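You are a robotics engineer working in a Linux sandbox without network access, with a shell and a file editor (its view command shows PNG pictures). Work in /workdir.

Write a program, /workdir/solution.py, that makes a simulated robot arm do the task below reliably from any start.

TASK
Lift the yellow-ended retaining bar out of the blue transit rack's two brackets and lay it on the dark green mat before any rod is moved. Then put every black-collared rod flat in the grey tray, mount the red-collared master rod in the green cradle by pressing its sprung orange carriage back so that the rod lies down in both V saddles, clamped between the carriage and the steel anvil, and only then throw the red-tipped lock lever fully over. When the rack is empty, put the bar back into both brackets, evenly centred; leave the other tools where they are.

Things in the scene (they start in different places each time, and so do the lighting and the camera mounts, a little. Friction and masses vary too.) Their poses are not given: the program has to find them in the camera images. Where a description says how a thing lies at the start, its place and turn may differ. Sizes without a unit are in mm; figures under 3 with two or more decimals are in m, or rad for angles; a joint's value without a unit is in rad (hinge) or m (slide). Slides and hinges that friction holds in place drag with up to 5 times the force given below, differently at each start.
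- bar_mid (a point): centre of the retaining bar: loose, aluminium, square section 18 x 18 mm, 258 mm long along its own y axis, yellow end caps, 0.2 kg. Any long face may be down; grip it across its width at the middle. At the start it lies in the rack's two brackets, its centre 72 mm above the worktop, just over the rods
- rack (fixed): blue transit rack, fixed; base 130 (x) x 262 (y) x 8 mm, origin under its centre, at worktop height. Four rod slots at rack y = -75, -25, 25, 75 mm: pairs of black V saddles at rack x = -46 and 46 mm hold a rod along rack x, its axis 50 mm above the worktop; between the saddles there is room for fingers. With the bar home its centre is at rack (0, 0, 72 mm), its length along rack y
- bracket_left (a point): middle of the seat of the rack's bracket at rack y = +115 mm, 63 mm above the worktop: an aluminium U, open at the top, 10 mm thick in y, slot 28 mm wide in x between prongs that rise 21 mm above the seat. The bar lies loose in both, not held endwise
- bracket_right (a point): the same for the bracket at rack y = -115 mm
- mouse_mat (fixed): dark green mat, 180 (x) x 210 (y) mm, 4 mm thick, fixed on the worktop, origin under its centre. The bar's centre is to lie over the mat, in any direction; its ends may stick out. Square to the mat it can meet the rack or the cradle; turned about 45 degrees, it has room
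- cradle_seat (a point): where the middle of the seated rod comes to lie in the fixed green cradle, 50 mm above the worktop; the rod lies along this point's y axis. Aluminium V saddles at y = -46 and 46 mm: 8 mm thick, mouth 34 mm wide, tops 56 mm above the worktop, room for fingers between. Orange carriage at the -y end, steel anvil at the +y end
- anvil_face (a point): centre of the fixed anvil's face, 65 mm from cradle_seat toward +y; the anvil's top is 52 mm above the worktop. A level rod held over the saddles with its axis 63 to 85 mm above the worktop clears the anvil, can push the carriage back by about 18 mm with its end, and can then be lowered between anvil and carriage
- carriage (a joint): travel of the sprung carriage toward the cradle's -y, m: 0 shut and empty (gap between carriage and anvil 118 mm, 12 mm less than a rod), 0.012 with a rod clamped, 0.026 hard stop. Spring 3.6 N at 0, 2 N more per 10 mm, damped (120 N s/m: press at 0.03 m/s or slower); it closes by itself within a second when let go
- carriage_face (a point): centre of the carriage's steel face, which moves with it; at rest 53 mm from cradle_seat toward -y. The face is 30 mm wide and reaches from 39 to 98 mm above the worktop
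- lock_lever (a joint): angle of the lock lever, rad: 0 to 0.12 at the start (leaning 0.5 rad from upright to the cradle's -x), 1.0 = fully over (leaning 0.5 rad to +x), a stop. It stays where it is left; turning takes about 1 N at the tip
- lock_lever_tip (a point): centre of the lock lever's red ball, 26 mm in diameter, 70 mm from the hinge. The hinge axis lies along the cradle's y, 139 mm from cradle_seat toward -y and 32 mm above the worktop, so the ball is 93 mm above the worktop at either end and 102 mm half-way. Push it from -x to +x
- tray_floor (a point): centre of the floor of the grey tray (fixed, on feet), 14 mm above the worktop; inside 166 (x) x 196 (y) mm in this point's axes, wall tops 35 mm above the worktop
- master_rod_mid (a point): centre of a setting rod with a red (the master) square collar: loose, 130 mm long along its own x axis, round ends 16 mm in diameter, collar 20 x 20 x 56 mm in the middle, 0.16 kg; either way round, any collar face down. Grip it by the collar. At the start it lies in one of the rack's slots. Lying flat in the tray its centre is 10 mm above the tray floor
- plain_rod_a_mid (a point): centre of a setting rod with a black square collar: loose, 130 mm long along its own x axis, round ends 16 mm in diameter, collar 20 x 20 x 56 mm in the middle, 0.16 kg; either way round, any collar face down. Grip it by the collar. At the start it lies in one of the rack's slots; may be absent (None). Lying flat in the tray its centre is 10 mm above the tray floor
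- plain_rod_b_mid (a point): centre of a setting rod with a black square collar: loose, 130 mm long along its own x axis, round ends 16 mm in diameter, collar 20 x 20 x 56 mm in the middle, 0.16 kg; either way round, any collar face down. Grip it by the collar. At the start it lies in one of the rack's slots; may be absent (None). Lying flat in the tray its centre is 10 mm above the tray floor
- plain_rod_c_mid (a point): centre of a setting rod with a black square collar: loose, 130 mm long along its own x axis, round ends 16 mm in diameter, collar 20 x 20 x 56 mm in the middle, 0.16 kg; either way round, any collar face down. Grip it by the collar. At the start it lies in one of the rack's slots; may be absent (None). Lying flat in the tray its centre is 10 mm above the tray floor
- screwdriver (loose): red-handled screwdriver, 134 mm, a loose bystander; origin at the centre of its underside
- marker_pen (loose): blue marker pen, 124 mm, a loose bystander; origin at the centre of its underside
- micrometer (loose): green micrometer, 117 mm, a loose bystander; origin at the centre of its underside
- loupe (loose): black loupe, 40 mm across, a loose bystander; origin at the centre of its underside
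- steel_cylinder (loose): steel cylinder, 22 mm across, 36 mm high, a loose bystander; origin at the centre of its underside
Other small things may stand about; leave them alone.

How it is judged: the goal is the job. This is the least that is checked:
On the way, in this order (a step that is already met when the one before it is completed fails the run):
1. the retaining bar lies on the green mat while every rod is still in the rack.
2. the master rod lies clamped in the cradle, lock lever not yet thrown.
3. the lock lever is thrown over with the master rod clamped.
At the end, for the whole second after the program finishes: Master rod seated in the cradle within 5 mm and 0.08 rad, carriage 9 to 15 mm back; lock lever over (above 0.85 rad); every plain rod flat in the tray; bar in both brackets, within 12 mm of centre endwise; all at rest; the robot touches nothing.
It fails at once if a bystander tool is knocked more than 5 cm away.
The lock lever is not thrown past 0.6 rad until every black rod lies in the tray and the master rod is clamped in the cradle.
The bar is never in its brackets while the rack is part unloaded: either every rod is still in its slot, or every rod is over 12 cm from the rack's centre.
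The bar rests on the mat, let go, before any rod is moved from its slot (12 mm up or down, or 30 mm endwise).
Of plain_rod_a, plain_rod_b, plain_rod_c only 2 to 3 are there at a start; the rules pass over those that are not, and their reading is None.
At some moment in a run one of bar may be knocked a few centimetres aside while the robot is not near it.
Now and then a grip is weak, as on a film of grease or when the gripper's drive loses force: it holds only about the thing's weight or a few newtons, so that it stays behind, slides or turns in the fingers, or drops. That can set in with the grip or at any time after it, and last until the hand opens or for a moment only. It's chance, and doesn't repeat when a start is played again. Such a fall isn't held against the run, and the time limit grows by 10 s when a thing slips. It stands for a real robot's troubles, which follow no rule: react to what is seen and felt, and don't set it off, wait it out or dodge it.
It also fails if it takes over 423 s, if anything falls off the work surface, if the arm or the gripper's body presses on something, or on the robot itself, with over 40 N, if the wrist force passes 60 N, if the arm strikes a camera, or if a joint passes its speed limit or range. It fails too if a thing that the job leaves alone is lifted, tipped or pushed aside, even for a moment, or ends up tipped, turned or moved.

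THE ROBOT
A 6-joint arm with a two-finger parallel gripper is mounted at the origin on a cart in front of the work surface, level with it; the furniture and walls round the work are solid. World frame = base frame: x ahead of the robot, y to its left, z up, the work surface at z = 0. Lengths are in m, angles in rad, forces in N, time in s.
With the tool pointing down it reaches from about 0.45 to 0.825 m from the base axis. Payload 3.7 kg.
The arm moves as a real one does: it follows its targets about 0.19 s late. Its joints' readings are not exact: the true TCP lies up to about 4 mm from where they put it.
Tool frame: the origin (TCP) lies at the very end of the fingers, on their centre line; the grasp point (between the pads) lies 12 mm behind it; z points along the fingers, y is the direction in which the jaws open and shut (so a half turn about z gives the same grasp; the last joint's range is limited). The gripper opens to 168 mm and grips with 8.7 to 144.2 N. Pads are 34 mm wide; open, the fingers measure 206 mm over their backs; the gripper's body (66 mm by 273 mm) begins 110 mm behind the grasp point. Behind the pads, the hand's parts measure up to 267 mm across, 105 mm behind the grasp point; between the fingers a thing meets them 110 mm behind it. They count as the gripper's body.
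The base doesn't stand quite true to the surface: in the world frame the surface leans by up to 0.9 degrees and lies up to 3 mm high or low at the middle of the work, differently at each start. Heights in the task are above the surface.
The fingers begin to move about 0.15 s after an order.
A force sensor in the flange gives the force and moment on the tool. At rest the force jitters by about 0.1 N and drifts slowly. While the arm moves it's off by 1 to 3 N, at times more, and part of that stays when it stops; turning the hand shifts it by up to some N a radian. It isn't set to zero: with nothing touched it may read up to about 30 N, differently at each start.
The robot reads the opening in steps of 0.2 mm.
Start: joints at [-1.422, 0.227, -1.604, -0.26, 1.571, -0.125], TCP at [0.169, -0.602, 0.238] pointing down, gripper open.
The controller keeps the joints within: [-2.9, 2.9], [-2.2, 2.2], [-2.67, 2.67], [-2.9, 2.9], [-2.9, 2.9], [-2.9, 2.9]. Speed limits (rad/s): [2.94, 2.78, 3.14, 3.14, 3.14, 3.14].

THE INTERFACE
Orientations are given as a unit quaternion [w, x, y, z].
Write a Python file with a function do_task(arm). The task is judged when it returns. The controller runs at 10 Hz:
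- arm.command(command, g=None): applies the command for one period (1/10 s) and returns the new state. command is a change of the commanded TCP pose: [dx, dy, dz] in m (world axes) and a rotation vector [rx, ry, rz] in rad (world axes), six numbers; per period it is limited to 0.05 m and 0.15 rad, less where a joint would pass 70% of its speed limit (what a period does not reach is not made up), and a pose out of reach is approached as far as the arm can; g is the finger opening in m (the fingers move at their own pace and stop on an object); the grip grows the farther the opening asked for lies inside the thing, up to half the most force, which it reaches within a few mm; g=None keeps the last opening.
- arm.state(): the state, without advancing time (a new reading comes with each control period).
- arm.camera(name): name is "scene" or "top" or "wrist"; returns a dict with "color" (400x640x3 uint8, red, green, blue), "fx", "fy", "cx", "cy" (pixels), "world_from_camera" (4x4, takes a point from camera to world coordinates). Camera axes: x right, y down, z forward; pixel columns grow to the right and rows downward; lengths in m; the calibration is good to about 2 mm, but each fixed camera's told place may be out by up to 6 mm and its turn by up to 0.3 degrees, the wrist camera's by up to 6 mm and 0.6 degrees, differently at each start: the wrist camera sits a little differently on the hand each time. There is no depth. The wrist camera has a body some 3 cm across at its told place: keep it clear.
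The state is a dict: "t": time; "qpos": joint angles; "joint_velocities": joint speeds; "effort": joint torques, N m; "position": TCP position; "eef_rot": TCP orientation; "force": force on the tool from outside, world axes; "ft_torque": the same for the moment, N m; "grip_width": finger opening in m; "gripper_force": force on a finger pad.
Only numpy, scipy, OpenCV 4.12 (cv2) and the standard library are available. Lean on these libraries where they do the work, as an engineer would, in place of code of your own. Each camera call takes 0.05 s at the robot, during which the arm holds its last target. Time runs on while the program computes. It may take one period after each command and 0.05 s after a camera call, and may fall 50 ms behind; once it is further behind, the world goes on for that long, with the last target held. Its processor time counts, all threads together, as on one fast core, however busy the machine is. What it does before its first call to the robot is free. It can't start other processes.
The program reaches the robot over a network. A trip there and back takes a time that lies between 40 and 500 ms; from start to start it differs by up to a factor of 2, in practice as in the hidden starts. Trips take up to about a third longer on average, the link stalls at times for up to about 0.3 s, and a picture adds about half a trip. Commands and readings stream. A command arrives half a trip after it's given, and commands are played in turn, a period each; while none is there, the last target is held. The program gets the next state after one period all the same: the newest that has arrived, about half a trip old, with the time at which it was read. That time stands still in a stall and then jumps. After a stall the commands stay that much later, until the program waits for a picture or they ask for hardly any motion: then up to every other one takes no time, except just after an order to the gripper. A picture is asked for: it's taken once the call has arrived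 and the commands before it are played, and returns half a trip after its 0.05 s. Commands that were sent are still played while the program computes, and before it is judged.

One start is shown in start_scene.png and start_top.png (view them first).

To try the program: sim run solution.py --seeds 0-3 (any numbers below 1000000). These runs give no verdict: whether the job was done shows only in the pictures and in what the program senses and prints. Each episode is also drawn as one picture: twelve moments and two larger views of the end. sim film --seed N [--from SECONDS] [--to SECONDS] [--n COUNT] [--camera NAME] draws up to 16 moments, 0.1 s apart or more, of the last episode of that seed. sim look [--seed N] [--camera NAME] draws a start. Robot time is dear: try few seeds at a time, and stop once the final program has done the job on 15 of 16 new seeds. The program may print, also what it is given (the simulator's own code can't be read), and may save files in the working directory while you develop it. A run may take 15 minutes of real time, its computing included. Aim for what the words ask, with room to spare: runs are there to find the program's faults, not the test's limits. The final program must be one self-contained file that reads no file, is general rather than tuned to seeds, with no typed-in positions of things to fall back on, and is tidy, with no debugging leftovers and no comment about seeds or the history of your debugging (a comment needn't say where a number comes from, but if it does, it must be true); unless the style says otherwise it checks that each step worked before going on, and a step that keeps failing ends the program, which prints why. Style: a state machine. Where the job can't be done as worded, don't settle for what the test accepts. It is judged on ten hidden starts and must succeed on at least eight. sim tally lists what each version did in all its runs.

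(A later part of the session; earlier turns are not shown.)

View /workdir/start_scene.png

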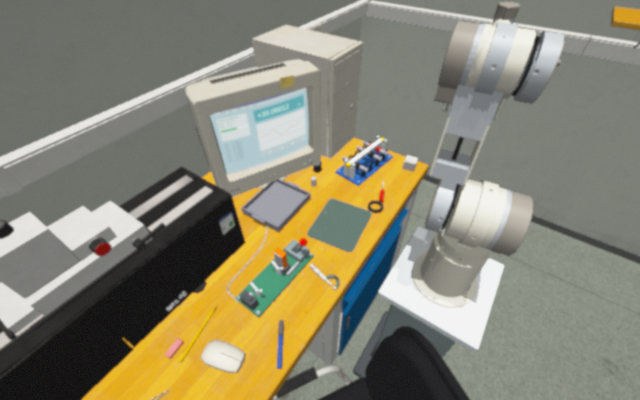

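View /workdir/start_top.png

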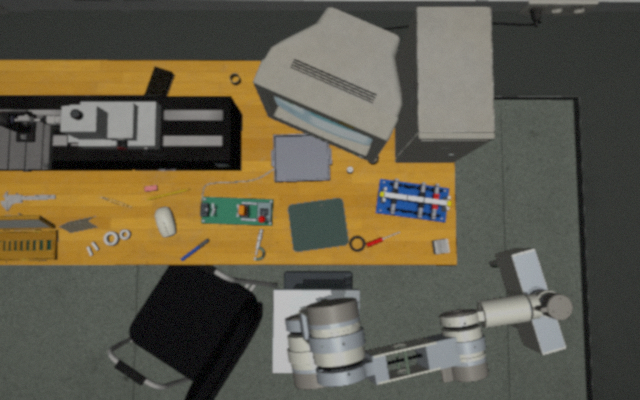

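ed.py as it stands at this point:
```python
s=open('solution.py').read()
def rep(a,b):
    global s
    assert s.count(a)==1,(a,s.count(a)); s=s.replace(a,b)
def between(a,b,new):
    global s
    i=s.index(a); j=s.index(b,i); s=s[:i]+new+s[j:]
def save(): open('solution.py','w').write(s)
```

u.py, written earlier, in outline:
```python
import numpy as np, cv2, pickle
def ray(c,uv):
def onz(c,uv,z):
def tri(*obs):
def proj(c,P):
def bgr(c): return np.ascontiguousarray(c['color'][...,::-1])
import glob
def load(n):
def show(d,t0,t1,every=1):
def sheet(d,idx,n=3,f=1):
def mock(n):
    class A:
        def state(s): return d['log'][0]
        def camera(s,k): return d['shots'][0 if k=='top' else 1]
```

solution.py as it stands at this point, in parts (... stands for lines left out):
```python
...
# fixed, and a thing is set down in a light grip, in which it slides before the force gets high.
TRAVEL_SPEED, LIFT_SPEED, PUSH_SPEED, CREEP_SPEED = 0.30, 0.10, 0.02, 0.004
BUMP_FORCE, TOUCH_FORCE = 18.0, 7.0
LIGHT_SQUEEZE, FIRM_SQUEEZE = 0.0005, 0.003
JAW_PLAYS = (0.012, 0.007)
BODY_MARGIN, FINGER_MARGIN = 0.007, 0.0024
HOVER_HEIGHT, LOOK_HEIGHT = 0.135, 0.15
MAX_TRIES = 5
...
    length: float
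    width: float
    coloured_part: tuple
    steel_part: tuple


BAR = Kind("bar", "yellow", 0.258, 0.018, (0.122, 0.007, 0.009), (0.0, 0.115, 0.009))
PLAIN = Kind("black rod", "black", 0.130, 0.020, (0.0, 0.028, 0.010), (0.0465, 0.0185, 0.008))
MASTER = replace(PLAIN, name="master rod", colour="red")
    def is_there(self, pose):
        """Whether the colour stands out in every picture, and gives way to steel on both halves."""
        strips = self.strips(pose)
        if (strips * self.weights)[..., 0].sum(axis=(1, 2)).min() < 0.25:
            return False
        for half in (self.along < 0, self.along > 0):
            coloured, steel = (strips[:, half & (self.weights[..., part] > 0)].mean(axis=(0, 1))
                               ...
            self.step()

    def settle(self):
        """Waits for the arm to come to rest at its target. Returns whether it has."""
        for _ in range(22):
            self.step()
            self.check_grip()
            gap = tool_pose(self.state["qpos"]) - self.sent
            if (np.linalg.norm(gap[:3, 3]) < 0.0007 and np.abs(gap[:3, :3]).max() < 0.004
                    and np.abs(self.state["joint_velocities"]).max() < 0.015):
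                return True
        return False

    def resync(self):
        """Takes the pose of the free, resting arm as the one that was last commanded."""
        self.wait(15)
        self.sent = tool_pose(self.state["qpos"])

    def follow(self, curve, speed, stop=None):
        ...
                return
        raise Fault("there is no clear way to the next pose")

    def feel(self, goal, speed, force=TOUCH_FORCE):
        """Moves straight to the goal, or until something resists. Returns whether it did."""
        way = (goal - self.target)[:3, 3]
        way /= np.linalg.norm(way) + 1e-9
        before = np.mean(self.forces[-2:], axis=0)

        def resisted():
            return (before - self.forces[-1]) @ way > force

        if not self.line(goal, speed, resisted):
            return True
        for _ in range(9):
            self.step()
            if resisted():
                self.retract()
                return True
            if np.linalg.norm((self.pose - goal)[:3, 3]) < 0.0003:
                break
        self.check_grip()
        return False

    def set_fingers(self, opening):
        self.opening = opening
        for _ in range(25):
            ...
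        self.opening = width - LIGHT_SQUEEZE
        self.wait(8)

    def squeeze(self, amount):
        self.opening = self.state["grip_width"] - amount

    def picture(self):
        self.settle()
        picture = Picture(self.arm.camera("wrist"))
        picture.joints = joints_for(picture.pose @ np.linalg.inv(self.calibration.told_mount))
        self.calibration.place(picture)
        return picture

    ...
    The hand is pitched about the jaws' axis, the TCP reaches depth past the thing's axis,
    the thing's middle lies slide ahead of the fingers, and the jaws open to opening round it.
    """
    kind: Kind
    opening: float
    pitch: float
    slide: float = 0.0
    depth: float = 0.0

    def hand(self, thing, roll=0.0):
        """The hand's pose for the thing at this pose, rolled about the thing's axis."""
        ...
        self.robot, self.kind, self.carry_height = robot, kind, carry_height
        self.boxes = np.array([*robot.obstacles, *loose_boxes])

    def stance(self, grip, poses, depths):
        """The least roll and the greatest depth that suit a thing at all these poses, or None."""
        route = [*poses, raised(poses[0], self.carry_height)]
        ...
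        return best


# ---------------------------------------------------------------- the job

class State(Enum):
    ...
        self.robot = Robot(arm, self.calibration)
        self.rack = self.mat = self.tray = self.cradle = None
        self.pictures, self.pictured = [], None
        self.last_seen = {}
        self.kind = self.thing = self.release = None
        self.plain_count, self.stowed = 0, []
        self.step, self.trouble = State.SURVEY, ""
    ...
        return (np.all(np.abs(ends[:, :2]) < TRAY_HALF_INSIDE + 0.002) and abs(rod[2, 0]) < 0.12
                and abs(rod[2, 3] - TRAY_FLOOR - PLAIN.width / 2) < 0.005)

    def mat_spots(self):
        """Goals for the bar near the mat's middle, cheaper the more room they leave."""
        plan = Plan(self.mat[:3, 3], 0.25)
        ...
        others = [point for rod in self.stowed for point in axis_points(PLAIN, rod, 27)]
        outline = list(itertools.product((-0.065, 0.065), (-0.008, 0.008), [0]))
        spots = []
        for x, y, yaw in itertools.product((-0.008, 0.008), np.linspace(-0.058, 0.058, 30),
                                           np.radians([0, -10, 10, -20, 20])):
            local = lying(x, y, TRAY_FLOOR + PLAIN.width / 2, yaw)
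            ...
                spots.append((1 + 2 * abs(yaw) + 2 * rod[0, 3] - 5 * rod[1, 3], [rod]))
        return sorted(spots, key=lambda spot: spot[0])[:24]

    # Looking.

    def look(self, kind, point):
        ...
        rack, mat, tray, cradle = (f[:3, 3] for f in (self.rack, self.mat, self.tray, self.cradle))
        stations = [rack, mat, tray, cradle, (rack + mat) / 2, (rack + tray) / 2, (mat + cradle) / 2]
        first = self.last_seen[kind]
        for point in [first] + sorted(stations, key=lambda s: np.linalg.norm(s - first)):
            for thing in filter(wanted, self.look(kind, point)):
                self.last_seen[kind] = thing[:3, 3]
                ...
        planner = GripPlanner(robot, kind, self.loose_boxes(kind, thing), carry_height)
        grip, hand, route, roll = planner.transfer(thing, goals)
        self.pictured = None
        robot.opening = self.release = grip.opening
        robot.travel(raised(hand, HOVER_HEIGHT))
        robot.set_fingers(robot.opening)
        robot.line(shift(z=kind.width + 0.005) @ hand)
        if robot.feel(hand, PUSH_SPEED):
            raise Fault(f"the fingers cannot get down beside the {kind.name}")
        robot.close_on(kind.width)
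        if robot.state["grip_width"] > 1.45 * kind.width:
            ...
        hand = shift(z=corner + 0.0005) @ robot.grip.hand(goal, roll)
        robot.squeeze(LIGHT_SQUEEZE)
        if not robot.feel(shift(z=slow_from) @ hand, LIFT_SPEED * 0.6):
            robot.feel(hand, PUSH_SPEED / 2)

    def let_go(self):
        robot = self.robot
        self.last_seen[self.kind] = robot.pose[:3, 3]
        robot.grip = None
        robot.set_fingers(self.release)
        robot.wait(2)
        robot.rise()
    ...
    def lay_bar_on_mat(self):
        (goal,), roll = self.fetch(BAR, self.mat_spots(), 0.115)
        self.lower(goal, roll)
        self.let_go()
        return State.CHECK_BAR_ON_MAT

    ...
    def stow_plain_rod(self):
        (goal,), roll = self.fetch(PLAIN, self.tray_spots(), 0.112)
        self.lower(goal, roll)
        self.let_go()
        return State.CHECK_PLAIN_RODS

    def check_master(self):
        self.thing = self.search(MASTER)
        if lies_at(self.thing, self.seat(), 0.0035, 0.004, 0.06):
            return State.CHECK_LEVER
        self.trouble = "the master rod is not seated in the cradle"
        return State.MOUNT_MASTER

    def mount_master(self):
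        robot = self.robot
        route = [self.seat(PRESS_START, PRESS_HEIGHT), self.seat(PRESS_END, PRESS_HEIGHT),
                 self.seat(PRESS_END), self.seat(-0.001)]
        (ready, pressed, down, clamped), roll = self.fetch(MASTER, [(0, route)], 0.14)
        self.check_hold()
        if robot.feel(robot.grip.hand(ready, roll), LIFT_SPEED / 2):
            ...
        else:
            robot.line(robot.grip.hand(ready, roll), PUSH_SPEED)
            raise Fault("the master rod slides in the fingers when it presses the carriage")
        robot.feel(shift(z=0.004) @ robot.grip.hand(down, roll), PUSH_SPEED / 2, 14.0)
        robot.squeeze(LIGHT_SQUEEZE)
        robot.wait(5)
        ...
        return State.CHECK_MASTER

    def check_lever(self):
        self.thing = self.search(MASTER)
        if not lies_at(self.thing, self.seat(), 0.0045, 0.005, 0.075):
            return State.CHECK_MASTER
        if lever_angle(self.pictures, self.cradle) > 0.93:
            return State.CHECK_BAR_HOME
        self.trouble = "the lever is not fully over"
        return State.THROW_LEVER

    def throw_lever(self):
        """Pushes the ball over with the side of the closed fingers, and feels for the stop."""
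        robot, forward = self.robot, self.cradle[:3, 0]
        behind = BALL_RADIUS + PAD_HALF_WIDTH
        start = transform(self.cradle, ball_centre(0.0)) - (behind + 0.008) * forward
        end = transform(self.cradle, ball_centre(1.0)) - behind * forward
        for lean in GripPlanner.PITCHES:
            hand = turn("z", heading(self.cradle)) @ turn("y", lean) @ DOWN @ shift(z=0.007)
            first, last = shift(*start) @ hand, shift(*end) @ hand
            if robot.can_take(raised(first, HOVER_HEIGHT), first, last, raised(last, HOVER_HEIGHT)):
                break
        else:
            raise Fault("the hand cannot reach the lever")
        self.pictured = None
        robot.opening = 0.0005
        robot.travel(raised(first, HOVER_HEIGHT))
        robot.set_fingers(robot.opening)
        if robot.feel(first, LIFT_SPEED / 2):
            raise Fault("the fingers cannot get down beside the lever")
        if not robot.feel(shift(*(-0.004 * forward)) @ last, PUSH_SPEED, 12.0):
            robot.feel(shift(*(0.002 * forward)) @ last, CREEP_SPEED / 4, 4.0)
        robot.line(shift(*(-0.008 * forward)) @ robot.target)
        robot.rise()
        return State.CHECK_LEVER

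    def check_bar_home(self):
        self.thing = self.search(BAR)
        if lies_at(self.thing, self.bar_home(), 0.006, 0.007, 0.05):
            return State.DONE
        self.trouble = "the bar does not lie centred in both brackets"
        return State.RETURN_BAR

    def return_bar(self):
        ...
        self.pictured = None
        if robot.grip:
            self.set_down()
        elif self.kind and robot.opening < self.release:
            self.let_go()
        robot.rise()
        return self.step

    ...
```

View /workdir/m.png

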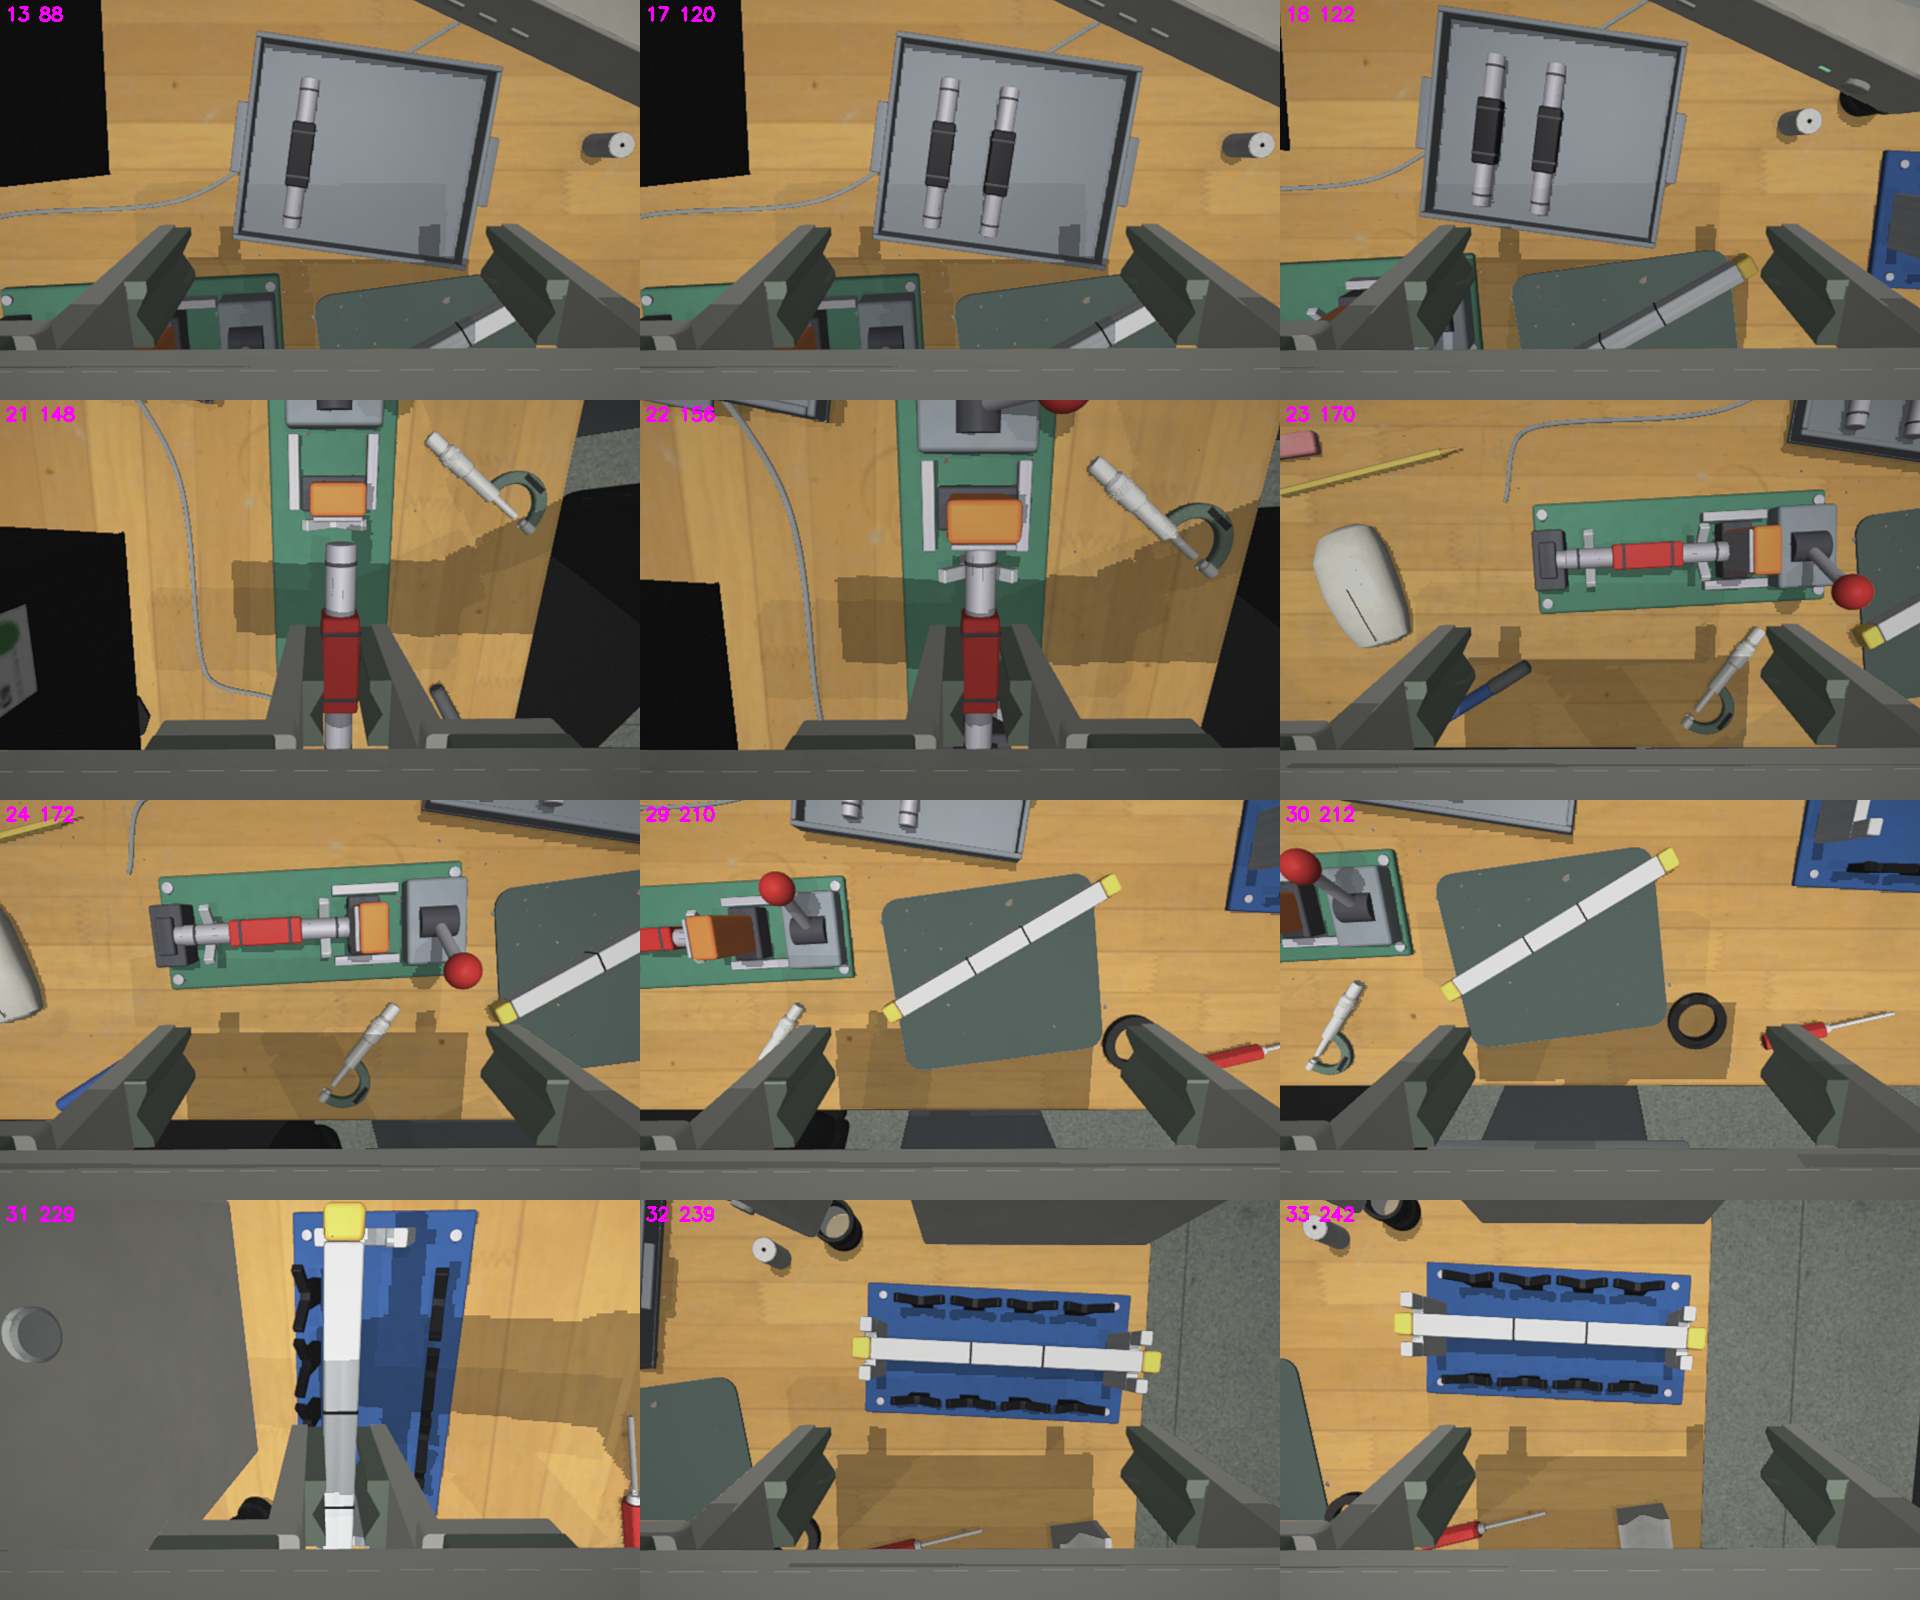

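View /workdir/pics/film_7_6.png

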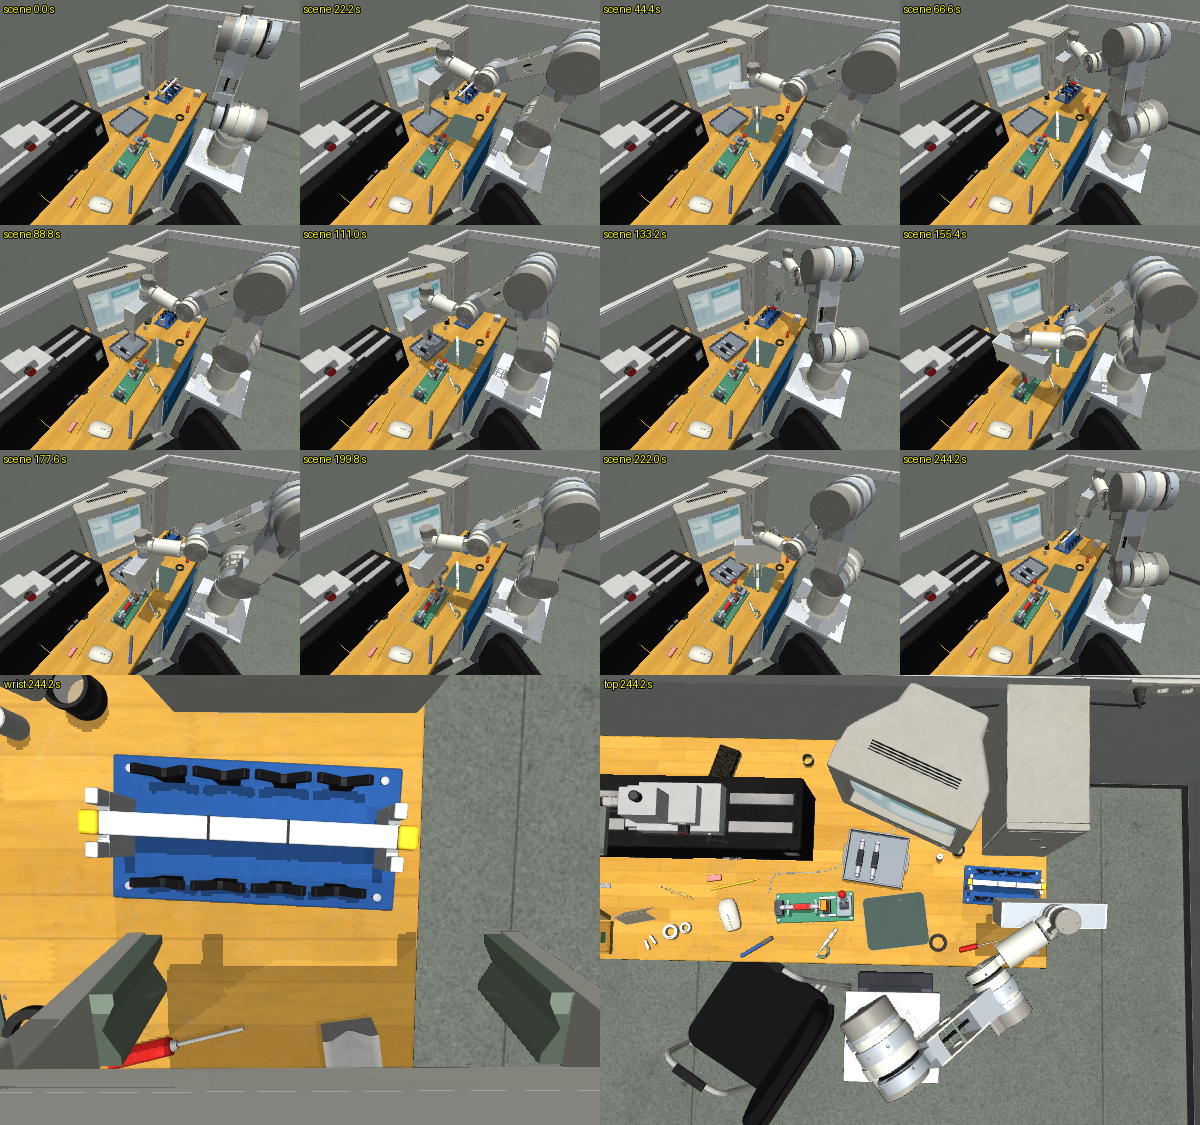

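```bash
cd /workdir; python3 - <<'E'
from ed import *
rep('''LIGHT_SQUEEZE, FIRM_SQUEEZE = 0.0005, 0.003
JAW_PLAYS = (0.012, 0.007)''','''LIGHT_SQUEEZE, FIRM_SQUEEZE = 0.0005, 0.003
GRIP_STIFFNESS = 30e3
WIDE_PLAY, NARROW_PLAY = 0.012, 0.007''')
rep('''    steel_part: tuple
''','''    steel_part: tuple
    least_contrast: float
''')
between('BAR = Kind(','\n\n# ----','''BAR = Kind("bar", "yellow", 0.258, 0.018, (0.122, 0.007, 0.009), (0.0, 0.115, 0.009), 0.55)
PLAIN = Kind("black rod", "black", 0.130, 0.020, (0.0, 0.028, 0.010), (0.0465, 0.0185, 0.008), 0.3)
MASTER = replace(PLAIN, name="master rod", colour="red", least_contrast=0.6)
''')
rep('''        if (strips * self.weights)[..., 0].sum(axis=(1, 2)).min() < 0.25:
''','''        contrasts = (strips * self.weights)[..., 0].sum(axis=(1, 2))
        if contrasts.min() < 0.2 or contrasts.mean() < self.kind.least_contrast:
''')
rep('''    def squeeze(self, amount):
        self.opening = self.state["grip_width"] - amount
''','''    def squeeze(self, amount):
        self.opening = self.state["grip_width"] - amount

    def trim_grip(self, force):
        """Brings a steady grip, already well short of the most, to this force on each pad."""
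        self.opening += (self.state["gripper_force"] - force) / GRIP_STIFFNESS
        self.wait(2)
''')
rep('''        """Waits for the arm to come to rest at its target. Returns whether it has."""
        for _ in range(22):
            self.step()
            self.check_grip()
            gap = tool_pose(self.state["qpos"]) - self.sent
            if (np.linalg.norm(gap[:3, 3]) < 0.0007 and np.abs(gap[:3, :3]).max() < 0.004
                    and np.abs(self.state["joint_velocities"]).max() < 0.015):
                return True
        return False
''','''        """Waits for the arm to come to rest. Returns whether it is at its target."""
        resting = 0
        for _ in range(30):
            self.step()
            self.check_grip()
            gap = np.abs(tool_pose(self.state["qpos"]) - self.sent)
            resting = resting + 1 if np.abs(self.state["joint_velocities"]).max() < 0.015 else 0
            if resting and gap[:3, 3].max() < 0.0007 and gap[:3, :3].max() < 0.004:
                return True
            if resting > 9:
                break
        return False
''')
rep('self.wait(15)\n','self.wait(10)\n')
between('''    def feel(self''','''    def set_fingers''','''    def feel(self, goal, speed, force=TOUCH_FORCE):
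        """Moves straight to the goal, or until something resists. Returns whether it did."""
        way = (goal - self.target)[:3, 3]
        way /= np.linalg.norm(way) + 1e-9
        before = np.mean(self.forces[-2:], axis=0)

        def resisted():
            return (before - self.forces[-1]) @ way > force

        if not self.line(goal, speed, resisted):
            return True
        for _ in range(9):
            self.step()
            self.check_grip()
            if resisted():
                self.retract()
                return True
            if np.linalg.norm((self.pose - goal)[:3, 3]) < 0.0005:
                break
        return False

''')
between('    def stance(','# ---------------------------------------------------------------- the job','''    def stance(self, grip, poses, rolls, depths):
        """The least roll and the greatest depth that suit a thing at all these poses, or None."""
        route = [*poses, raised(poses[0], self.carry_height)]
        fingers = self.robot.finger_points(grip.opening, self.kind.width)
        for roll in rolls:
            if not self.robot.can_take(*(grip.hand(pose, roll) for pose in route)):
                continue
            fingers_fit = False
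            for depth in depths:
                hands = [replace(grip, depth=depth).hand(pose, roll) for pose in route]
                fingers_fit = all(distance_to_boxes(transform(hand, fingers), self.boxes)
                                  > FINGER_MARGIN for hand in hands)
                if fingers_fit and self.robot.can_take(*hands):
                    return roll, depth
            if not fingers_fit:
                return None
        return None

    def picks(self, grip, thing):
        """Ways to take the thing: (cost, its pose one way round or the other, opening, roll, depth)."""
        for start in (thing, thing @ END_FOR_END):
            for cost, play in ((0.0, WIDE_PLAY), (0.3, NARROW_PLAY)):
                opening = self.kind.width + play
                stance = self.stance(replace(grip, opening=opening), [start], self.ROLLS, self.DEPTHS)
                if stance and rolled_width(self.kind, stance[0]) < opening - 0.005:
                    yield (cost + 2 * abs(stance[0]), start, opening, *stance)
                    break

    def placings(self, grip, goals, depths, budget=np.inf):
        """For the cheapest goals that work: (cost, the thing's poses, roll, depth)."""
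        grip = replace(grip, opening=self.kind.width + NARROW_PLAY)
        rolls = [0.0] if self.kind is PLAIN else self.ROLLS
        placings = []
        for cost, poses in goals:
            if cost > min([budget] + [placing[0] for placing in placings]):
                break
            for way_round in (np.eye(4), END_FOR_END):
                route = [pose @ way_round for pose in poses]
                if stance := self.stance(grip, route, rolls, depths):
                    placings.append((cost + 2 * abs(stance[0]), route, *stance))
        return placings

    def transfer(self, thing, goals):
        """The grip, the hand's pose to take the thing, and the goal's poses and roll.

        goals holds (cost, poses the thing passes through), cheapest first.
        """
        best, lowest = None, np.inf
        present_yaw = path_coordinates(self.robot.target)[3]
        for slide, pitch in itertools.product(self.SLIDES, self.PITCHES):
            grip, grip_cost = Grip(self.kind, pitch, slide), abs(pitch) + 80 * abs(slide)
            if not goals or grip_cost + goals[0][0] >= lowest:
                continue
            picks = list(self.picks(grip, thing))
            placings = self.placings(grip, goals, self.DEPTHS, lowest - grip_cost) if picks else []
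            for pick, placing in itertools.product(picks, placings):
                pick_cost, start, opening, roll, depth = pick
                goal_cost, route, goal_roll, goal_depth = placing
                chosen = replace(grip, depth=min(depth, goal_depth), opening=opening)
                hand = chosen.hand(start, roll)
                yaws = [present_yaw, path_coordinates(hand)[3],
                        path_coordinates(chosen.hand(route[0], goal_roll))[3]]
                cost = (grip_cost + pick_cost + goal_cost + 0.03 * np.abs(np.diff(yaws)).sum()
                        + 30 * max(0.004 - chosen.depth, 0))
                if cost < lowest:
                    best, lowest = (chosen, hand, route, goal_roll), cost
        if best is None:
            raise Fault(f"the hand has no room to move the {self.kind.name} from where it lies")
        return best


''')
rep('''    kind: Kind
    opening: float
    pitch: float
    slide: float = 0.0
    depth: float = 0.0
''','''    kind: Kind
    pitch: float
    slide: float = 0.0
    depth: float = 0.0
    opening: float = 0.0
''')
rep('self.kind = self.thing = self.release = None','self.kind = self.thing = None')
rep('robot.opening = self.release = grip.opening','robot.opening = grip.opening')
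rep('robot.set_fingers(self.release)','robot.set_fingers(self.kind.width + NARROW_PLAY)')
rep('''        elif self.kind and robot.opening < self.release:
            self.let_go()
''','''        elif self.kind and robot.opening < self.kind.width + NARROW_PLAY:
            self.drops.insert(0, robot.pose[:3, 3])
            self.let_go()
''')
rep('self.last_seen = {}\n','self.last_seen, self.drops = {}, []\n')
rep('''        for point in [first] + sorted(stations, key=lambda s: np.linalg.norm(s - first)):''','''        stations.sort(key=lambda station: np.linalg.norm(station - first))
        for point in [first, *self.drops[:2], *stations]:''')
between('        for x, y, yaw in itertools.product((-0.008, 0.008)','    # Looking.','''        for x, y, yaw in itertools.product((-0.008, 0.008), np.linspace(-0.06, 0.06, 31),
                                           np.radians([0, -10, 10, -20, 20, 30])):
            local = lying(x, y, TRAY_FLOOR + PLAIN.width / 2, yaw)
            rod = self.tray @ local
            along, across, _ = np.abs(transform(np.linalg.inv(rod), np.reshape(others, (-1, 3)))).T
            if (np.all(np.abs(transform(local, outline)[:, :2]) < TRAY_HALF_INSIDE - 0.006)
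                    and np.all((along > 0.08) | (across > 0.024))
                    and np.all((along > 0.025) | (across > 0.045))):
                spots.append((abs(yaw) + 2 * rod[0, 3] - 12 * rod[1, 3], [rod]))
        return sorted(spots, key=lambda spot: spot[0])

''')
rep('''        robot.set_fingers(robot.opening)
        robot.line(shift(z=kind.width''','''        robot.set_fingers(robot.opening)
        if kind is BAR and Matcher(BAR, [robot.picture()]).front_contrast(grip.thing(hand)) < 0.4:
            raise Fault("the bar has moved since it was seen")
        robot.line(shift(z=kind.width''')
rep('''            robot.feel(hand, PUSH_SPEED / 2)''','''            robot.trim_grip(12.0)
            robot.feel(hand, PUSH_SPEED / 2)''')
rep('''    def mat_spots(self):''','''    def is_seated(self, rod):
        along, across, height = (np.linalg.inv(self.seat()) @ rod)[:3, 3]
        return (abs(along) < 0.004 and abs(across) < 0.004 and -0.008 < height < 0.0035
                and abs(rod[:3, 0] @ self.seat()[:3, 0]) > np.cos(0.065))

    def mat_spots(self):''')
rep('if lies_at(self.thing, self.seat(), 0.0035, 0.004, 0.06):','if self.is_seated(self.thing):')
rep('''        self.thing = self.search(MASTER)
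        if not lies_at(self.thing, self.seat(), 0.0045, 0.005, 0.075):
            return State.CHECK_MASTER
''','''        if not self.is_seated(self.search(MASTER)):
            return State.CHECK_MASTER
''')
rep('''                 self.seat(PRESS_END), self.seat(-0.001)]
        (ready, pressed, down, clamped), roll''','''                 self.seat(PRESS_END)]
        (ready, pressed, down), roll''')
between('''        robot.feel(shift(z=0.004) @ robot.grip.hand(down''','''        self.let_go()''','''        robot.feel(shift(z=0.005) @ robot.grip.hand(down, roll), PUSH_SPEED / 2, 10.0)
        robot.squeeze(LIGHT_SQUEEZE)
        robot.wait(9)
        robot.trim_grip(17.0)
        robot.feel(shift(z=-0.005) @ robot.grip.hand(down, roll), CREEP_SPEED, 5.0)
''')
between('    def throw_lever','    def check_bar_home','''    def throw_lever(self):
        """Rolls the ball over with the side of the closed fingers, and feels for the stop."""
        robot, forward = self.robot, self.cradle[:3, 0]

        def pusher(angle, lean):
            """Rising on the ball as it turns keeps friction from locking the lever."""
            tip = ball_centre(angle) - [BALL_RADIUS + PAD_HALF_WIDTH, 0, 0]
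            reach = np.interp(angle, (0.0, 0.5), (0.016, 0.007))
            return self.cradle @ shift(*tip) @ turn("y", lean) @ DOWN @ shift(z=reach)

        start, end = -0.13, 0.96
        for lean in GripPlanner.PITCHES:
            poses = [pusher(angle, lean) for angle in np.linspace(start, 1.0, 7)]
            if robot.can_take(*poses, *(raised(pose, HOVER_HEIGHT) for pose in poses)):
                break
        else:
            raise Fault("the hand cannot reach the lever")
        self.pictured = None
        robot.opening = 0.0005
        robot.travel(raised(poses[0], HOVER_HEIGHT))
        robot.set_fingers(robot.opening)
        if robot.feel(poses[0], LIFT_SPEED / 2):
            raise Fault("the fingers cannot get down beside the lever")
        robot.follow(lambda u: pusher(start + u * (end - start), lean), PUSH_SPEED)
        robot.settle()
        robot.feel(shift(*(0.006 * forward)) @ robot.target, CREEP_SPEED / 4, 4.0)
        robot.line(shift(*(-0.008 * forward)) @ robot.target)
        robot.rise()
        return State.CHECK_LEVER

''')
save()
E
cat > mc.py <<'E'
import sys,time,pickle
from u import *
import solution as S
from solution import *
d=load('68b4e')
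class Arm:
    def __init__(s):
        s.T=tool_pose(np.array([-1.422,.227,-1.604,-.26,1.571,-.125]));s.w=.168;s.t=0;s.size=None;s.maxq=0;s.q=joints_for(s.T)
    def state(s): return dict(t=s.t,qpos=s.q,joint_velocities=np.zeros(6),force=np.zeros(3),grip_width=s.w,gripper_force=20. if s.size and s.w<=s.size else 0.)
    def command(s,c,g):
        assert np.linalg.norm(c[:3])<.05 and np.linalg.norm(c[3:])<.15,c
        s.T[:3,:3]=spin(c[3:])[:3,:3]@s.T[:3,:3];s.T[:3,3]+=c[:3];q=joints_for(s.T);s.maxq=max(s.maxq,abs(q-s.q).max());s.q=q;s.t+=.1
        s.w+=np.clip(g-s.w,-.015,.015)
        if s.size:s.w=max(s.w,s.size)
        return s.state()
    def camera(s,k): return d['shots'][0 if k=='top' else 1]
S.Robot.picture=lambda r:None
S.Job.check_hold=lambda j:0
S.Job.report=lambda j,t:None
S.Matcher=type('M',(),dict(__init__=lambda *a:None,front_contrast=lambda *a:1,find=lambda *a:[]))
S.spot_fixtures=lambda t:dict(d['rough'])
S.Calibration.fit=lambda *a:None
tr=GripPlanner.transfer;info=[]
def tr2(p,a,b):
    t=time.process_time();r=tr(p,a,b);info.append(f"{p.kind.name[:3]} p{np.degrees(r[0].pitch):.0f} d{r[0].depth*1e3:.0f} r{np.degrees(r[3]):.0f} y{np.degrees(heading(r[2][-1])):.0f} {time.process_time()-t:.1f}s");p.robot.arm.size=p.kind.width;tr2.last=r[2][-1];return r
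GripPlanner.transfer=tr2
for seed in range(int(sys.argv[1]),int(sys.argv[2])):
    g=np.random.default_rng(seed);info.clear()
    U=lambda a,b:a+(b-a)*g.beta(.6,.6)
    while 1:
        d['rough']=dict(rack=np.array([U(.44,.525),U(-.38,-.26),U(-.18,.18)]),mat=d['rough']['mat'],tray=np.array([U(.575,.645),U(.02,.14),U(-.18,.18)]),cradle=np.array([U(.37,.47),U(.255,.37),U(-.18,.18)]))
        x,y,a=d['rough']['tray'];C=transform(lying(x,y,0,a),[(.088*i,.103*k,.03) for i in(-1,1) for k in(-1,1)])
        if distance_to_boxes(C,np.array(CELL[1:]))>-.035:break
    a=Arm();j=Job(a);j.calibration.told_mount=d['mount'];j.calibration.set(j.calibration.start);st='survey'
    try:
        j.survey();j.step=State.CHECK_BAR_ON_MAT;j.thing=j.bar_home();st='bar';j.lay_bar_on_mat();bar=tr2.last;a.size=None;j.robot.stereo(np.r_[bar[:2,3],.04],.19)
        sl=j.rack_slots();m=g.integers(4);j.step=State.CHECK_PLAIN_RODS
        for k in range(4):
            if k==m:continue
            st=f'rod{k}';j.robot.stereo(np.r_[j.rack[:2,3],.04]);j.thing=sl[k];j.stow_plain_rod();j.stowed.append(tr2.last@shift(0,g.normal()*.001));a.size=None;j.robot.stereo(np.r_[j.tray[:2,3],.04])
        st='master';j.robot.stereo(np.r_[j.rack[:2,3],.04]);j.thing=sl[m];j.mount_master();a.size=None;j.robot.stereo(np.r_[j.cradle[:2,3],.04])
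        st='lever';j.throw_lever();j.robot.stereo(np.r_[j.cradle[:2,3],.04])
        st='back';j.step=State.CHECK_BAR_HOME;j.thing=bar@shift(*g.uniform(-.03,.03,2))@turn('z',g.uniform(-.3,.3));j.robot.stereo(np.r_[bar[:2,3],.04],.19);j.return_bar();a.size=None;j.robot.stereo(np.r_[j.rack[:2,3],.04],.19);res='ok'
    except Fault as f: res=f'FAIL {st} {f} '+str({k:np.round(v,3).tolist() for k,v in d['rough'].items() if k!='mat'})
    print(seed,res,round(a.t),round(a.maxq,2),' | '.join(info),flush=True)
E
export OMP_NUM_THREADS=1; for k in 0 1 2 3; do python3 mc.py $((k*12)) $((k*12+12)) > mc$k.txt 2>&1 & done; wait; cat mc?.txt
```

```text
0 ok 159 0.14 bar p0 d3 r-4 y-60 0.6s | bla p-6 d5 r0 y-3 1.0s | bla p-24 d0 r0 y27 0.5s | bla p-6 d4 r0 y-3 0.1s | mas p0 d10 r0 y-86 0.0s | bar p0 d4 r14 y-80 0.2s
1 FAIL rod3 the hand has no room to move the black rod from where it lies {'rack': [0.444, -0.335, 0.095], 'tray': [0.645, 0.096, -0.112], 'cradle': [0.404, 0.271, -0.038]} 75 0.14 bar p6 d4 r0 y-60 0.3s | bla p-6 d5 r0 y-6 0.1s | bla p-10 d4 r0 y-6 0.0s
2 ok 155 0.14 bar p6 d4 r0 y-60 0.4s | bla p-14 d3 r0 y6 0.3s | bla p0 d7 r0 y-4 0.0s | bla p0 d7 r0 y-4 0.1s | mas p0 d10 r0 y87 0.0s | bar p0 d5 r2 y-82 0.0s
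3 FAIL rod0 there is no clear way to the next pose {'rack': [0.507, -0.275, 0.112], 'tray': [0.636, 0.097, 0.133], 'cradle': [0.379, 0.361, 0.157]} 49 0.14 bar p0 d4 r-4 y-60 0.5s | bla p0 d7 r0 y8 0.3s
4 ok 157 0.14 bar p0 d0 r-4 y-60 1.2s | bla p-6 d5 r0 y9 0.1s | bla p0 d7 r0 y9 0.0s | bla p-6 d5 r0 y9 0.0s | mas p0 d10 r0 y-92 0.2s | bar p0 d5 r20 y-81 0.2s
5 ok 163 0.14 bar p6 d-2 r0 y-60 1.4s | bla p-24 d0 r0 y1 0.6s | bla p0 d7 r0 y-9 0.0s | bla p0 d7 r0 y-9 0.0s | mas p0 d10 r0 y-84 0.2s | bar p0 d6 r22 y-89 0.2s
6 ok 159 0.14 bar p-6 d4 r0 y120 0.5s | bla p-6 d5 r0 y-7 0.2s | bla p-6 d5 r0 y-7 0.0s | bla p-10 d4 r0 y-7 0.2s | mas p0 d10 r0 y-85 0.0s | bar p0 d6 r8 y-98 0.1s
7 ok 160 0.14 bar p0 d2 r4 y120 1.0s | bla p-10 d4 r0 y-4 0.3s | bla p-6 d5 r0 y-4 0.0s | bla p-6 d3 r0 y-4 0.1s | mas p-6 d10 r0 y-80 0.0s | bar p6 d3 r16 y-100 0.2s
8 ok 156 0.15 bar p-6 d4 r0 y120 0.3s | bla p0 d7 r0 y5 0.1s | bla p0 d7 r0 y5 0.0s | bla p-6 d5 r0 y5 0.0s | mas p0 d10 r0 y-81 0.1s | bar p0 d5 r0 y-99 0.0s
9 ok 162 0.14 bar p0 d2 r-4 y-60 0.9s | bla p0 d7 r0 y-7 0.1s | bla p-6 d5 r0 y-7 0.0s | bla p-6 d5 r0 y-7 0.1s | mas p0 d10 r0 y-80 0.0s | bar p18 d1 r-14 y100 0.4s
10 ok 159 0.14 bar p0 d1 r-4 y-60 1.1s | bla p-6 d5 r0 y-8 0.1s | bla p0 d7 r0 y-8 0.0s | bla p0 d7 r0 y-8 0.2s | mas p0 d10 r2 y-95 0.0s | bar p0 d2 r18 y-83 0.5s
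11 ok 154 0.14 bar p-6 d4 r0 y120 0.3s | bla p0 d7 r0 y6 0.1s | bla p0 d7 r0 y6 0.0s | bla p0 d7 r0 y6 0.0s | mas p0 d10 r0 y-89 0.1s | bar p0 d5 r0 y-99 0.0s
12 ok 153 0.14 bar p0 d4 r-4 y-60 0.4s | bla p0 d7 r0 y-1 0.1s | bla p0 d7 r0 y-1 0.0s | bla p0 d7 r0 y-1 0.0s | mas p0 d10 r0 y95 0.1s | bar p0 d4 r4 y-81 0.1s
13 ok 159 0.15 bar p0 d2 r-4 y-60 0.8s | bla p0 d7 r0 y5 0.1s | bla p-6 d5 r0 y5 0.0s | bla p0 d7 r0 y5 0.2s | mas p-6 d10 r-14 y80 0.2s | bar p0 d5 r16 y-80 0.2s
14 ok 157 0.13 bar p0 d4 r4 y120 0.5s | bla p-6 d5 r0 y-7 0.2s | bla p-10 d4 r0 y-7 0.1s | bla p-14 d3 r0 y-7 0.2s | mas p-6 d10 r0 y81 0.0s | bar p10 d3 r12 y-92 0.2s
15 ok 162 0.14 bar p0 d1 r-4 y-60 1.1s | bla p-10 d4 r0 y6 0.2s | bla p0 d7 r0 y-4 0.0s | bla p0 d7 r0 y-4 0.0s | mas p0 d10 r0 y-98 0.2s | bar p0 d2 r18 y-84 0.5s
16 ok 156 0.14 bar p6 d4 r0 y-60 0.5s | bla p0 d7 r0 y-9 0.1s | bla p0 d7 r0 y-9 0.0s | bla p-6 d5 r0 y-9 0.2s | mas p0 d10 r-10 y93 0.2s | bar p0 d5 r8 y-80 0.1s
17 FAIL rod3 the hand has no room to move the black rod from where it lies {'rack': [0.52, -0.3, -0.081], 'tray': [0.6, 0.14, -0.111], 'cradle': [0.469, 0.309, -0.178]} 75 0.13 bar p0 d2 r4 y120 0.9s | bla p-24 d0 r0 y4 0.6s | bla p-6 d5 r0 y-6 0.1s
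18 FAIL rod3 the hand has no room to move the black rod from where it lies {'rack': [0.522, -0.338, 0.015], 'tray': [0.593, 0.136, -0.15], 'cradle': [0.467, 0.281, -0.007]} 74 0.14 bar p0 d1 r-4 y-60 1.1s | bla p-24 d0 r0 y1 0.3s | bla p-6 d5 r0 y-9 0.1s
19 ok 163 0.13 bar p-6 d0 r0 y120 1.0s | bla p0 d7 r0 y4 0.1s | bla p-6 d5 r0 y4 0.0s | bla p-6 d5 r0 y4 0.0s | mas p0 d10 r0 y-99 0.2s | bar p14 d2 r16 y-93 0.3s
20 ok 156 0.14 bar p6 d4 r0 y-60 0.3s | bla p-6 d5 r0 y6 0.1s | bla p0 d7 r0 y6 0.0s | bla p0 d7 r0 y6 0.0s | mas p0 d5 r8 y-80 0.2s | bar p10 d3 r0 y-81 0.1s
21 FAIL rod1 there is no clear way to the next pose {'rack': [0.522, -0.272, -0.139], 'tray': [0.615, 0.061, 0.18], 'cradle': [0.397, 0.346, 0.15]} 42 0.13 bar p0 d2 r4 y120 0.9s | bla p0 d7 r0 y10 0.0s
22 FAIL rod3 the hand has no room to move the black rod from where it lies {'rack': [0.502, -0.376, -0.173], 'tray': [0.644, 0.098, -0.143], 'cradle': [0.461, 0.344, -0.168]} 77 0.13 bar p-6 d3 r0 y120 0.5s | bla p-6 d5 r0 y-8 0.5s | bla p-10 d4 r0 y-8 0.0s
23 ok 154 0.14 bar p6 d4 r0 y-60 0.4s | bla p0 d7 r0 y-2 0.0s | bla p-6 d5 r0 y-2 0.1s | bla p-10 d4 r0 y-2 0.2s | mas p0 d10 r0 y-80 0.1s | bar p0 d6 r4 y-87 0.0s
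24 FAIL rod0 there is no clear way to the next pose {'rack': [0.475, -0.314, -0.001], 'tray': [0.644, 0.106, 0.179], 'cradle': [0.373, 0.345, 0.055]} 50 0.13 bar p-6 d4 r0 y120 0.3s | bla p0 d7 r0 y10 0.3s
25 FAIL rod0 there is no clear way to the next pose {'rack': [0.525, -0.345, -0.18], 'tray': [0.593, 0.045, -0.143], 'cradle': [0.404, 0.352, 0.029]} 44 0.13 bar p0 d0 r4 y120 1.4s | bla p0 d7 r0 y-8 0.1s
26 FAIL rod0 there is no clear way to the next pose {'rack': [0.506, -0.378, 0.144], 'tray': [0.636, 0.099, -0.036], 'cradle': [0.38, 0.364, 0.129]} 50 0.14 bar p0 d1 r-4 y-60 0.6s | bla p0 d7 r0 y-2 0.3s
27 ok 161 0.14 bar p-6 d2 r0 y120 0.5s | bla p-6 d5 r0 y7 0.0s | bla p-6 d5 r0 y7 0.1s | bla p-14 d3 r0 y7 0.2s | mas p0 d10 r6 y-100 0.2s | bar p6 d4 r12 y-100 0.2s
28 ok 159 0.13 bar p-10 d3 r0 y130 0.5s | bla p-6 d5 r0 y-9 0.2s | bla p0 d7 r0 y-9 0.0s | bla p0 d7 r0 y-9 0.1s | mas p-6 d10 r0 y-88 0.0s | bar p10 d3 r8 y-98 0.2s
29 ok 151 0.14 bar p6 d4 r0 y-60 0.3s | bla p0 d7 r0 y8 0.1s | bla p0 d7 r0 y8 0.0s | bla p-14 d3 r0 y8 0.2s | mas p0 d10 r-2 y95 0.0s | bar p6 d2 r0 y-81 0.1s
30 ok 156 0.14 bar p6 d4 r0 y-60 0.3s | bla p0 d7 r0 y-4 0.0s | bla p0 d7 r0 y-4 0.0s | bla p-6 d5 r0 y-4 0.1s | mas p0 d10 r0 y-82 0.1s | bar p10 d3 r0 y-83 0.1s
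31 ok 157 0.14 bar p0 d0 r-4 y-60 1.2s | bla p-6 d5 r0 y9 0.1s | bla p-6 d5 r0 y9 0.0s | bla p-10 d4 r0 y9 0.2s | mas p0 d10 r0 y-89 0.0s | bar p0 d5 r20 y-80 0.2s
32 ok 158 0.13 bar p-6 d4 r0 y120 0.3s | bla p0 d7 r0 y-9 0.6s | bla p-18 d0 r0 y11 0.2s | bla p0 d7 r0 y-9 0.1s | mas p0 d10 r0 y84 0.0s | bar p6 d4 r0 y-94 0.0s
33 ok 155 0.14 bar p-6 d4 r0 y120 0.4s | bla p0 d7 r0 y-2 0.2s | bla p0 d7 r0 y-2 0.0s | bla p0 d7 r0 y-2 0.1s | mas p0 d10 r0 y-89 0.0s | bar p0 d5 r4 y-92 0.1s
34 FAIL rod3 the hand has no room to move the black rod from where it lies {'rack': [0.44, -0.361, -0.069], 'tray': [0.639, 0.136, -0.139], 'cradle': [0.423, 0.275, -0.18]} 77 0.13 bar p-6 d4 r0 y120 0.3s | bla p-6 d5 r0 y-8 1.1s | bla p-24 d0 r0 y22 0.6s
35 FAIL lever the hand cannot reach the lever {'rack': [0.472, -0.26, 0.157], 'tray': [0.575, 0.021, 0.161], 'cradle': [0.462, 0.322, 0.136]} 113 0.15 bar p0 d4 r-4 y-60 0.3s | bla p0 d7 r0 y9 0.1s | bla p0 d7 r0 y9 0.0s | bla p0 d7 r0 y9 0.1s | mas p0 d10 r-10 y98 0.1s
36 ok 154 0.14 bar p6 d4 r0 y-60 0.3s | bla p0 d7 r0 y-7 0.1s | bla p0 d7 r0 y-7 0.0s | bla p-6 d5 r0 y-7 0.1s | mas p0 d10 r0 y-84 0.0s | bar p0 d5 r0 y-86 0.0s
37 ok 158 0.14 bar p6 d4 r0 y-60 0.3s | bla p-14 d3 r0 y18 0.2s | bla p0 d7 r0 y8 0.0s | bla p-6 d5 r0 y8 0.1s | mas p0 d10 r0 y88 0.0s | bar p10 d1 r0 y-80 0.1s
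38 ok 157 0.14 bar p-6 d3 r0 y120 0.5s | bla p-6 d5 r0 y-0 0.2s | bla p-6 d5 r0 y-0 0.0s | bla p-10 d4 r0 y-0 0.2s | mas p0 d10 r0 y-82 0.0s | bar p0 d5 r10 y-91 0.2s
39 ok 157 0.13 bar p-6 d4 r0 y120 0.3s | bla p0 d7 r0 y9 0.1s | bla p0 d7 r0 y9 0.0s | bla p-10 d4 r0 y9 0.2s | mas p0 d10 r8 y-87 0.1s | bar p6 d3 r0 y-93 0.1s
40 ok 155 0.14 bar p0 d4 r-4 y-60 0.3s | bla p0 d7 r0 y-1 0.1s | bla p0 d7 r0 y-1 0.0s | bla p-6 d5 r0 y-1 0.0s | mas p0 d10 r0 y92 0.1s | bar p0 d3 r0 y-84 0.1s
41 ok 154 0.14 bar p-6 d4 r0 y120 0.3s | bla p0 d7 r0 y10 0.0s | bla p0 d7 r0 y10 0.0s | bla p0 d7 r0 y10 0.1s | mas p0 d10 r10 y-81 0.2s | bar p0 d6 r0 y-91 0.0s
42 FAIL rod2 the hand has no room to move the black rod from where it lies {'rack': [0.501, -0.378, -0.141], 'tray': [0.628, 0.137, 0.101], 'cradle': [0.461, 0.368, -0.152]} 76 0.13 bar p-6 d3 r0 y120 0.5s | bla p-24 d0 r0 y16 0.6s | bla p-6 d5 r0 y6 0.1s
43 ok 162 0.14 bar p6 d-1 r0 y-50 1.2s | bla p-6 d5 r0 y0 0.0s | bla p-10 d4 r0 y0 0.1s | bla p-10 d4 r0 y0 0.2s | mas p-6 d4 r-16 y81 0.6s | bar p10 d3 r-18 y97 0.4s
44 FAIL rod2 the hand has no room to move the black rod from where it lies {'rack': [0.459, -0.373, -0.098], 'tray': [0.613, 0.14, 0.121], 'cradle': [0.377, 0.26, -0.057]} 76 0.13 bar p-6 d4 r0 y120 0.3s | bla p-14 d3 r0 y17 0.3s | bla p0 d7 r0 y7 0.1s
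45 FAIL rod3 the hand has no room to move the black rod from where it lies {'rack': [0.485, -0.34, -0.07], 'tray': [0.619, 0.138, -0.103], 'cradle': [0.469, 0.336, 0.112]} 75 0.13 bar p-6 d4 r0 y120 0.4s | bla p0 d7 r0 y-6 0.9s | bla p-24 d0 r0 y14 0.3s
46 FAIL rod3 the hand has no room to move the black rod from where it lies {'rack': [0.524, -0.356, 0.173], 'tray': [0.599, 0.139, -0.066], 'cradle': [0.427, 0.269, -0.178]} 78 0.14 bar p0 d0 r-4 y-60 1.3s | bla p-14 d2 r0 y16 0.5s | bla p0 d7 r0 y-4 0.1s
47 ok 163 0.14 bar p6 d0 r0 y-50 1.1s | bla p0 d7 r0 y9 0.1s | bla p-6 d5 r0 y9 0.0s | bla p-14 d3 r0 y9 0.2s | mas p0 d10 r12 y-85 0.2s | bar p6 d3 r-16 y97 0.2s
```

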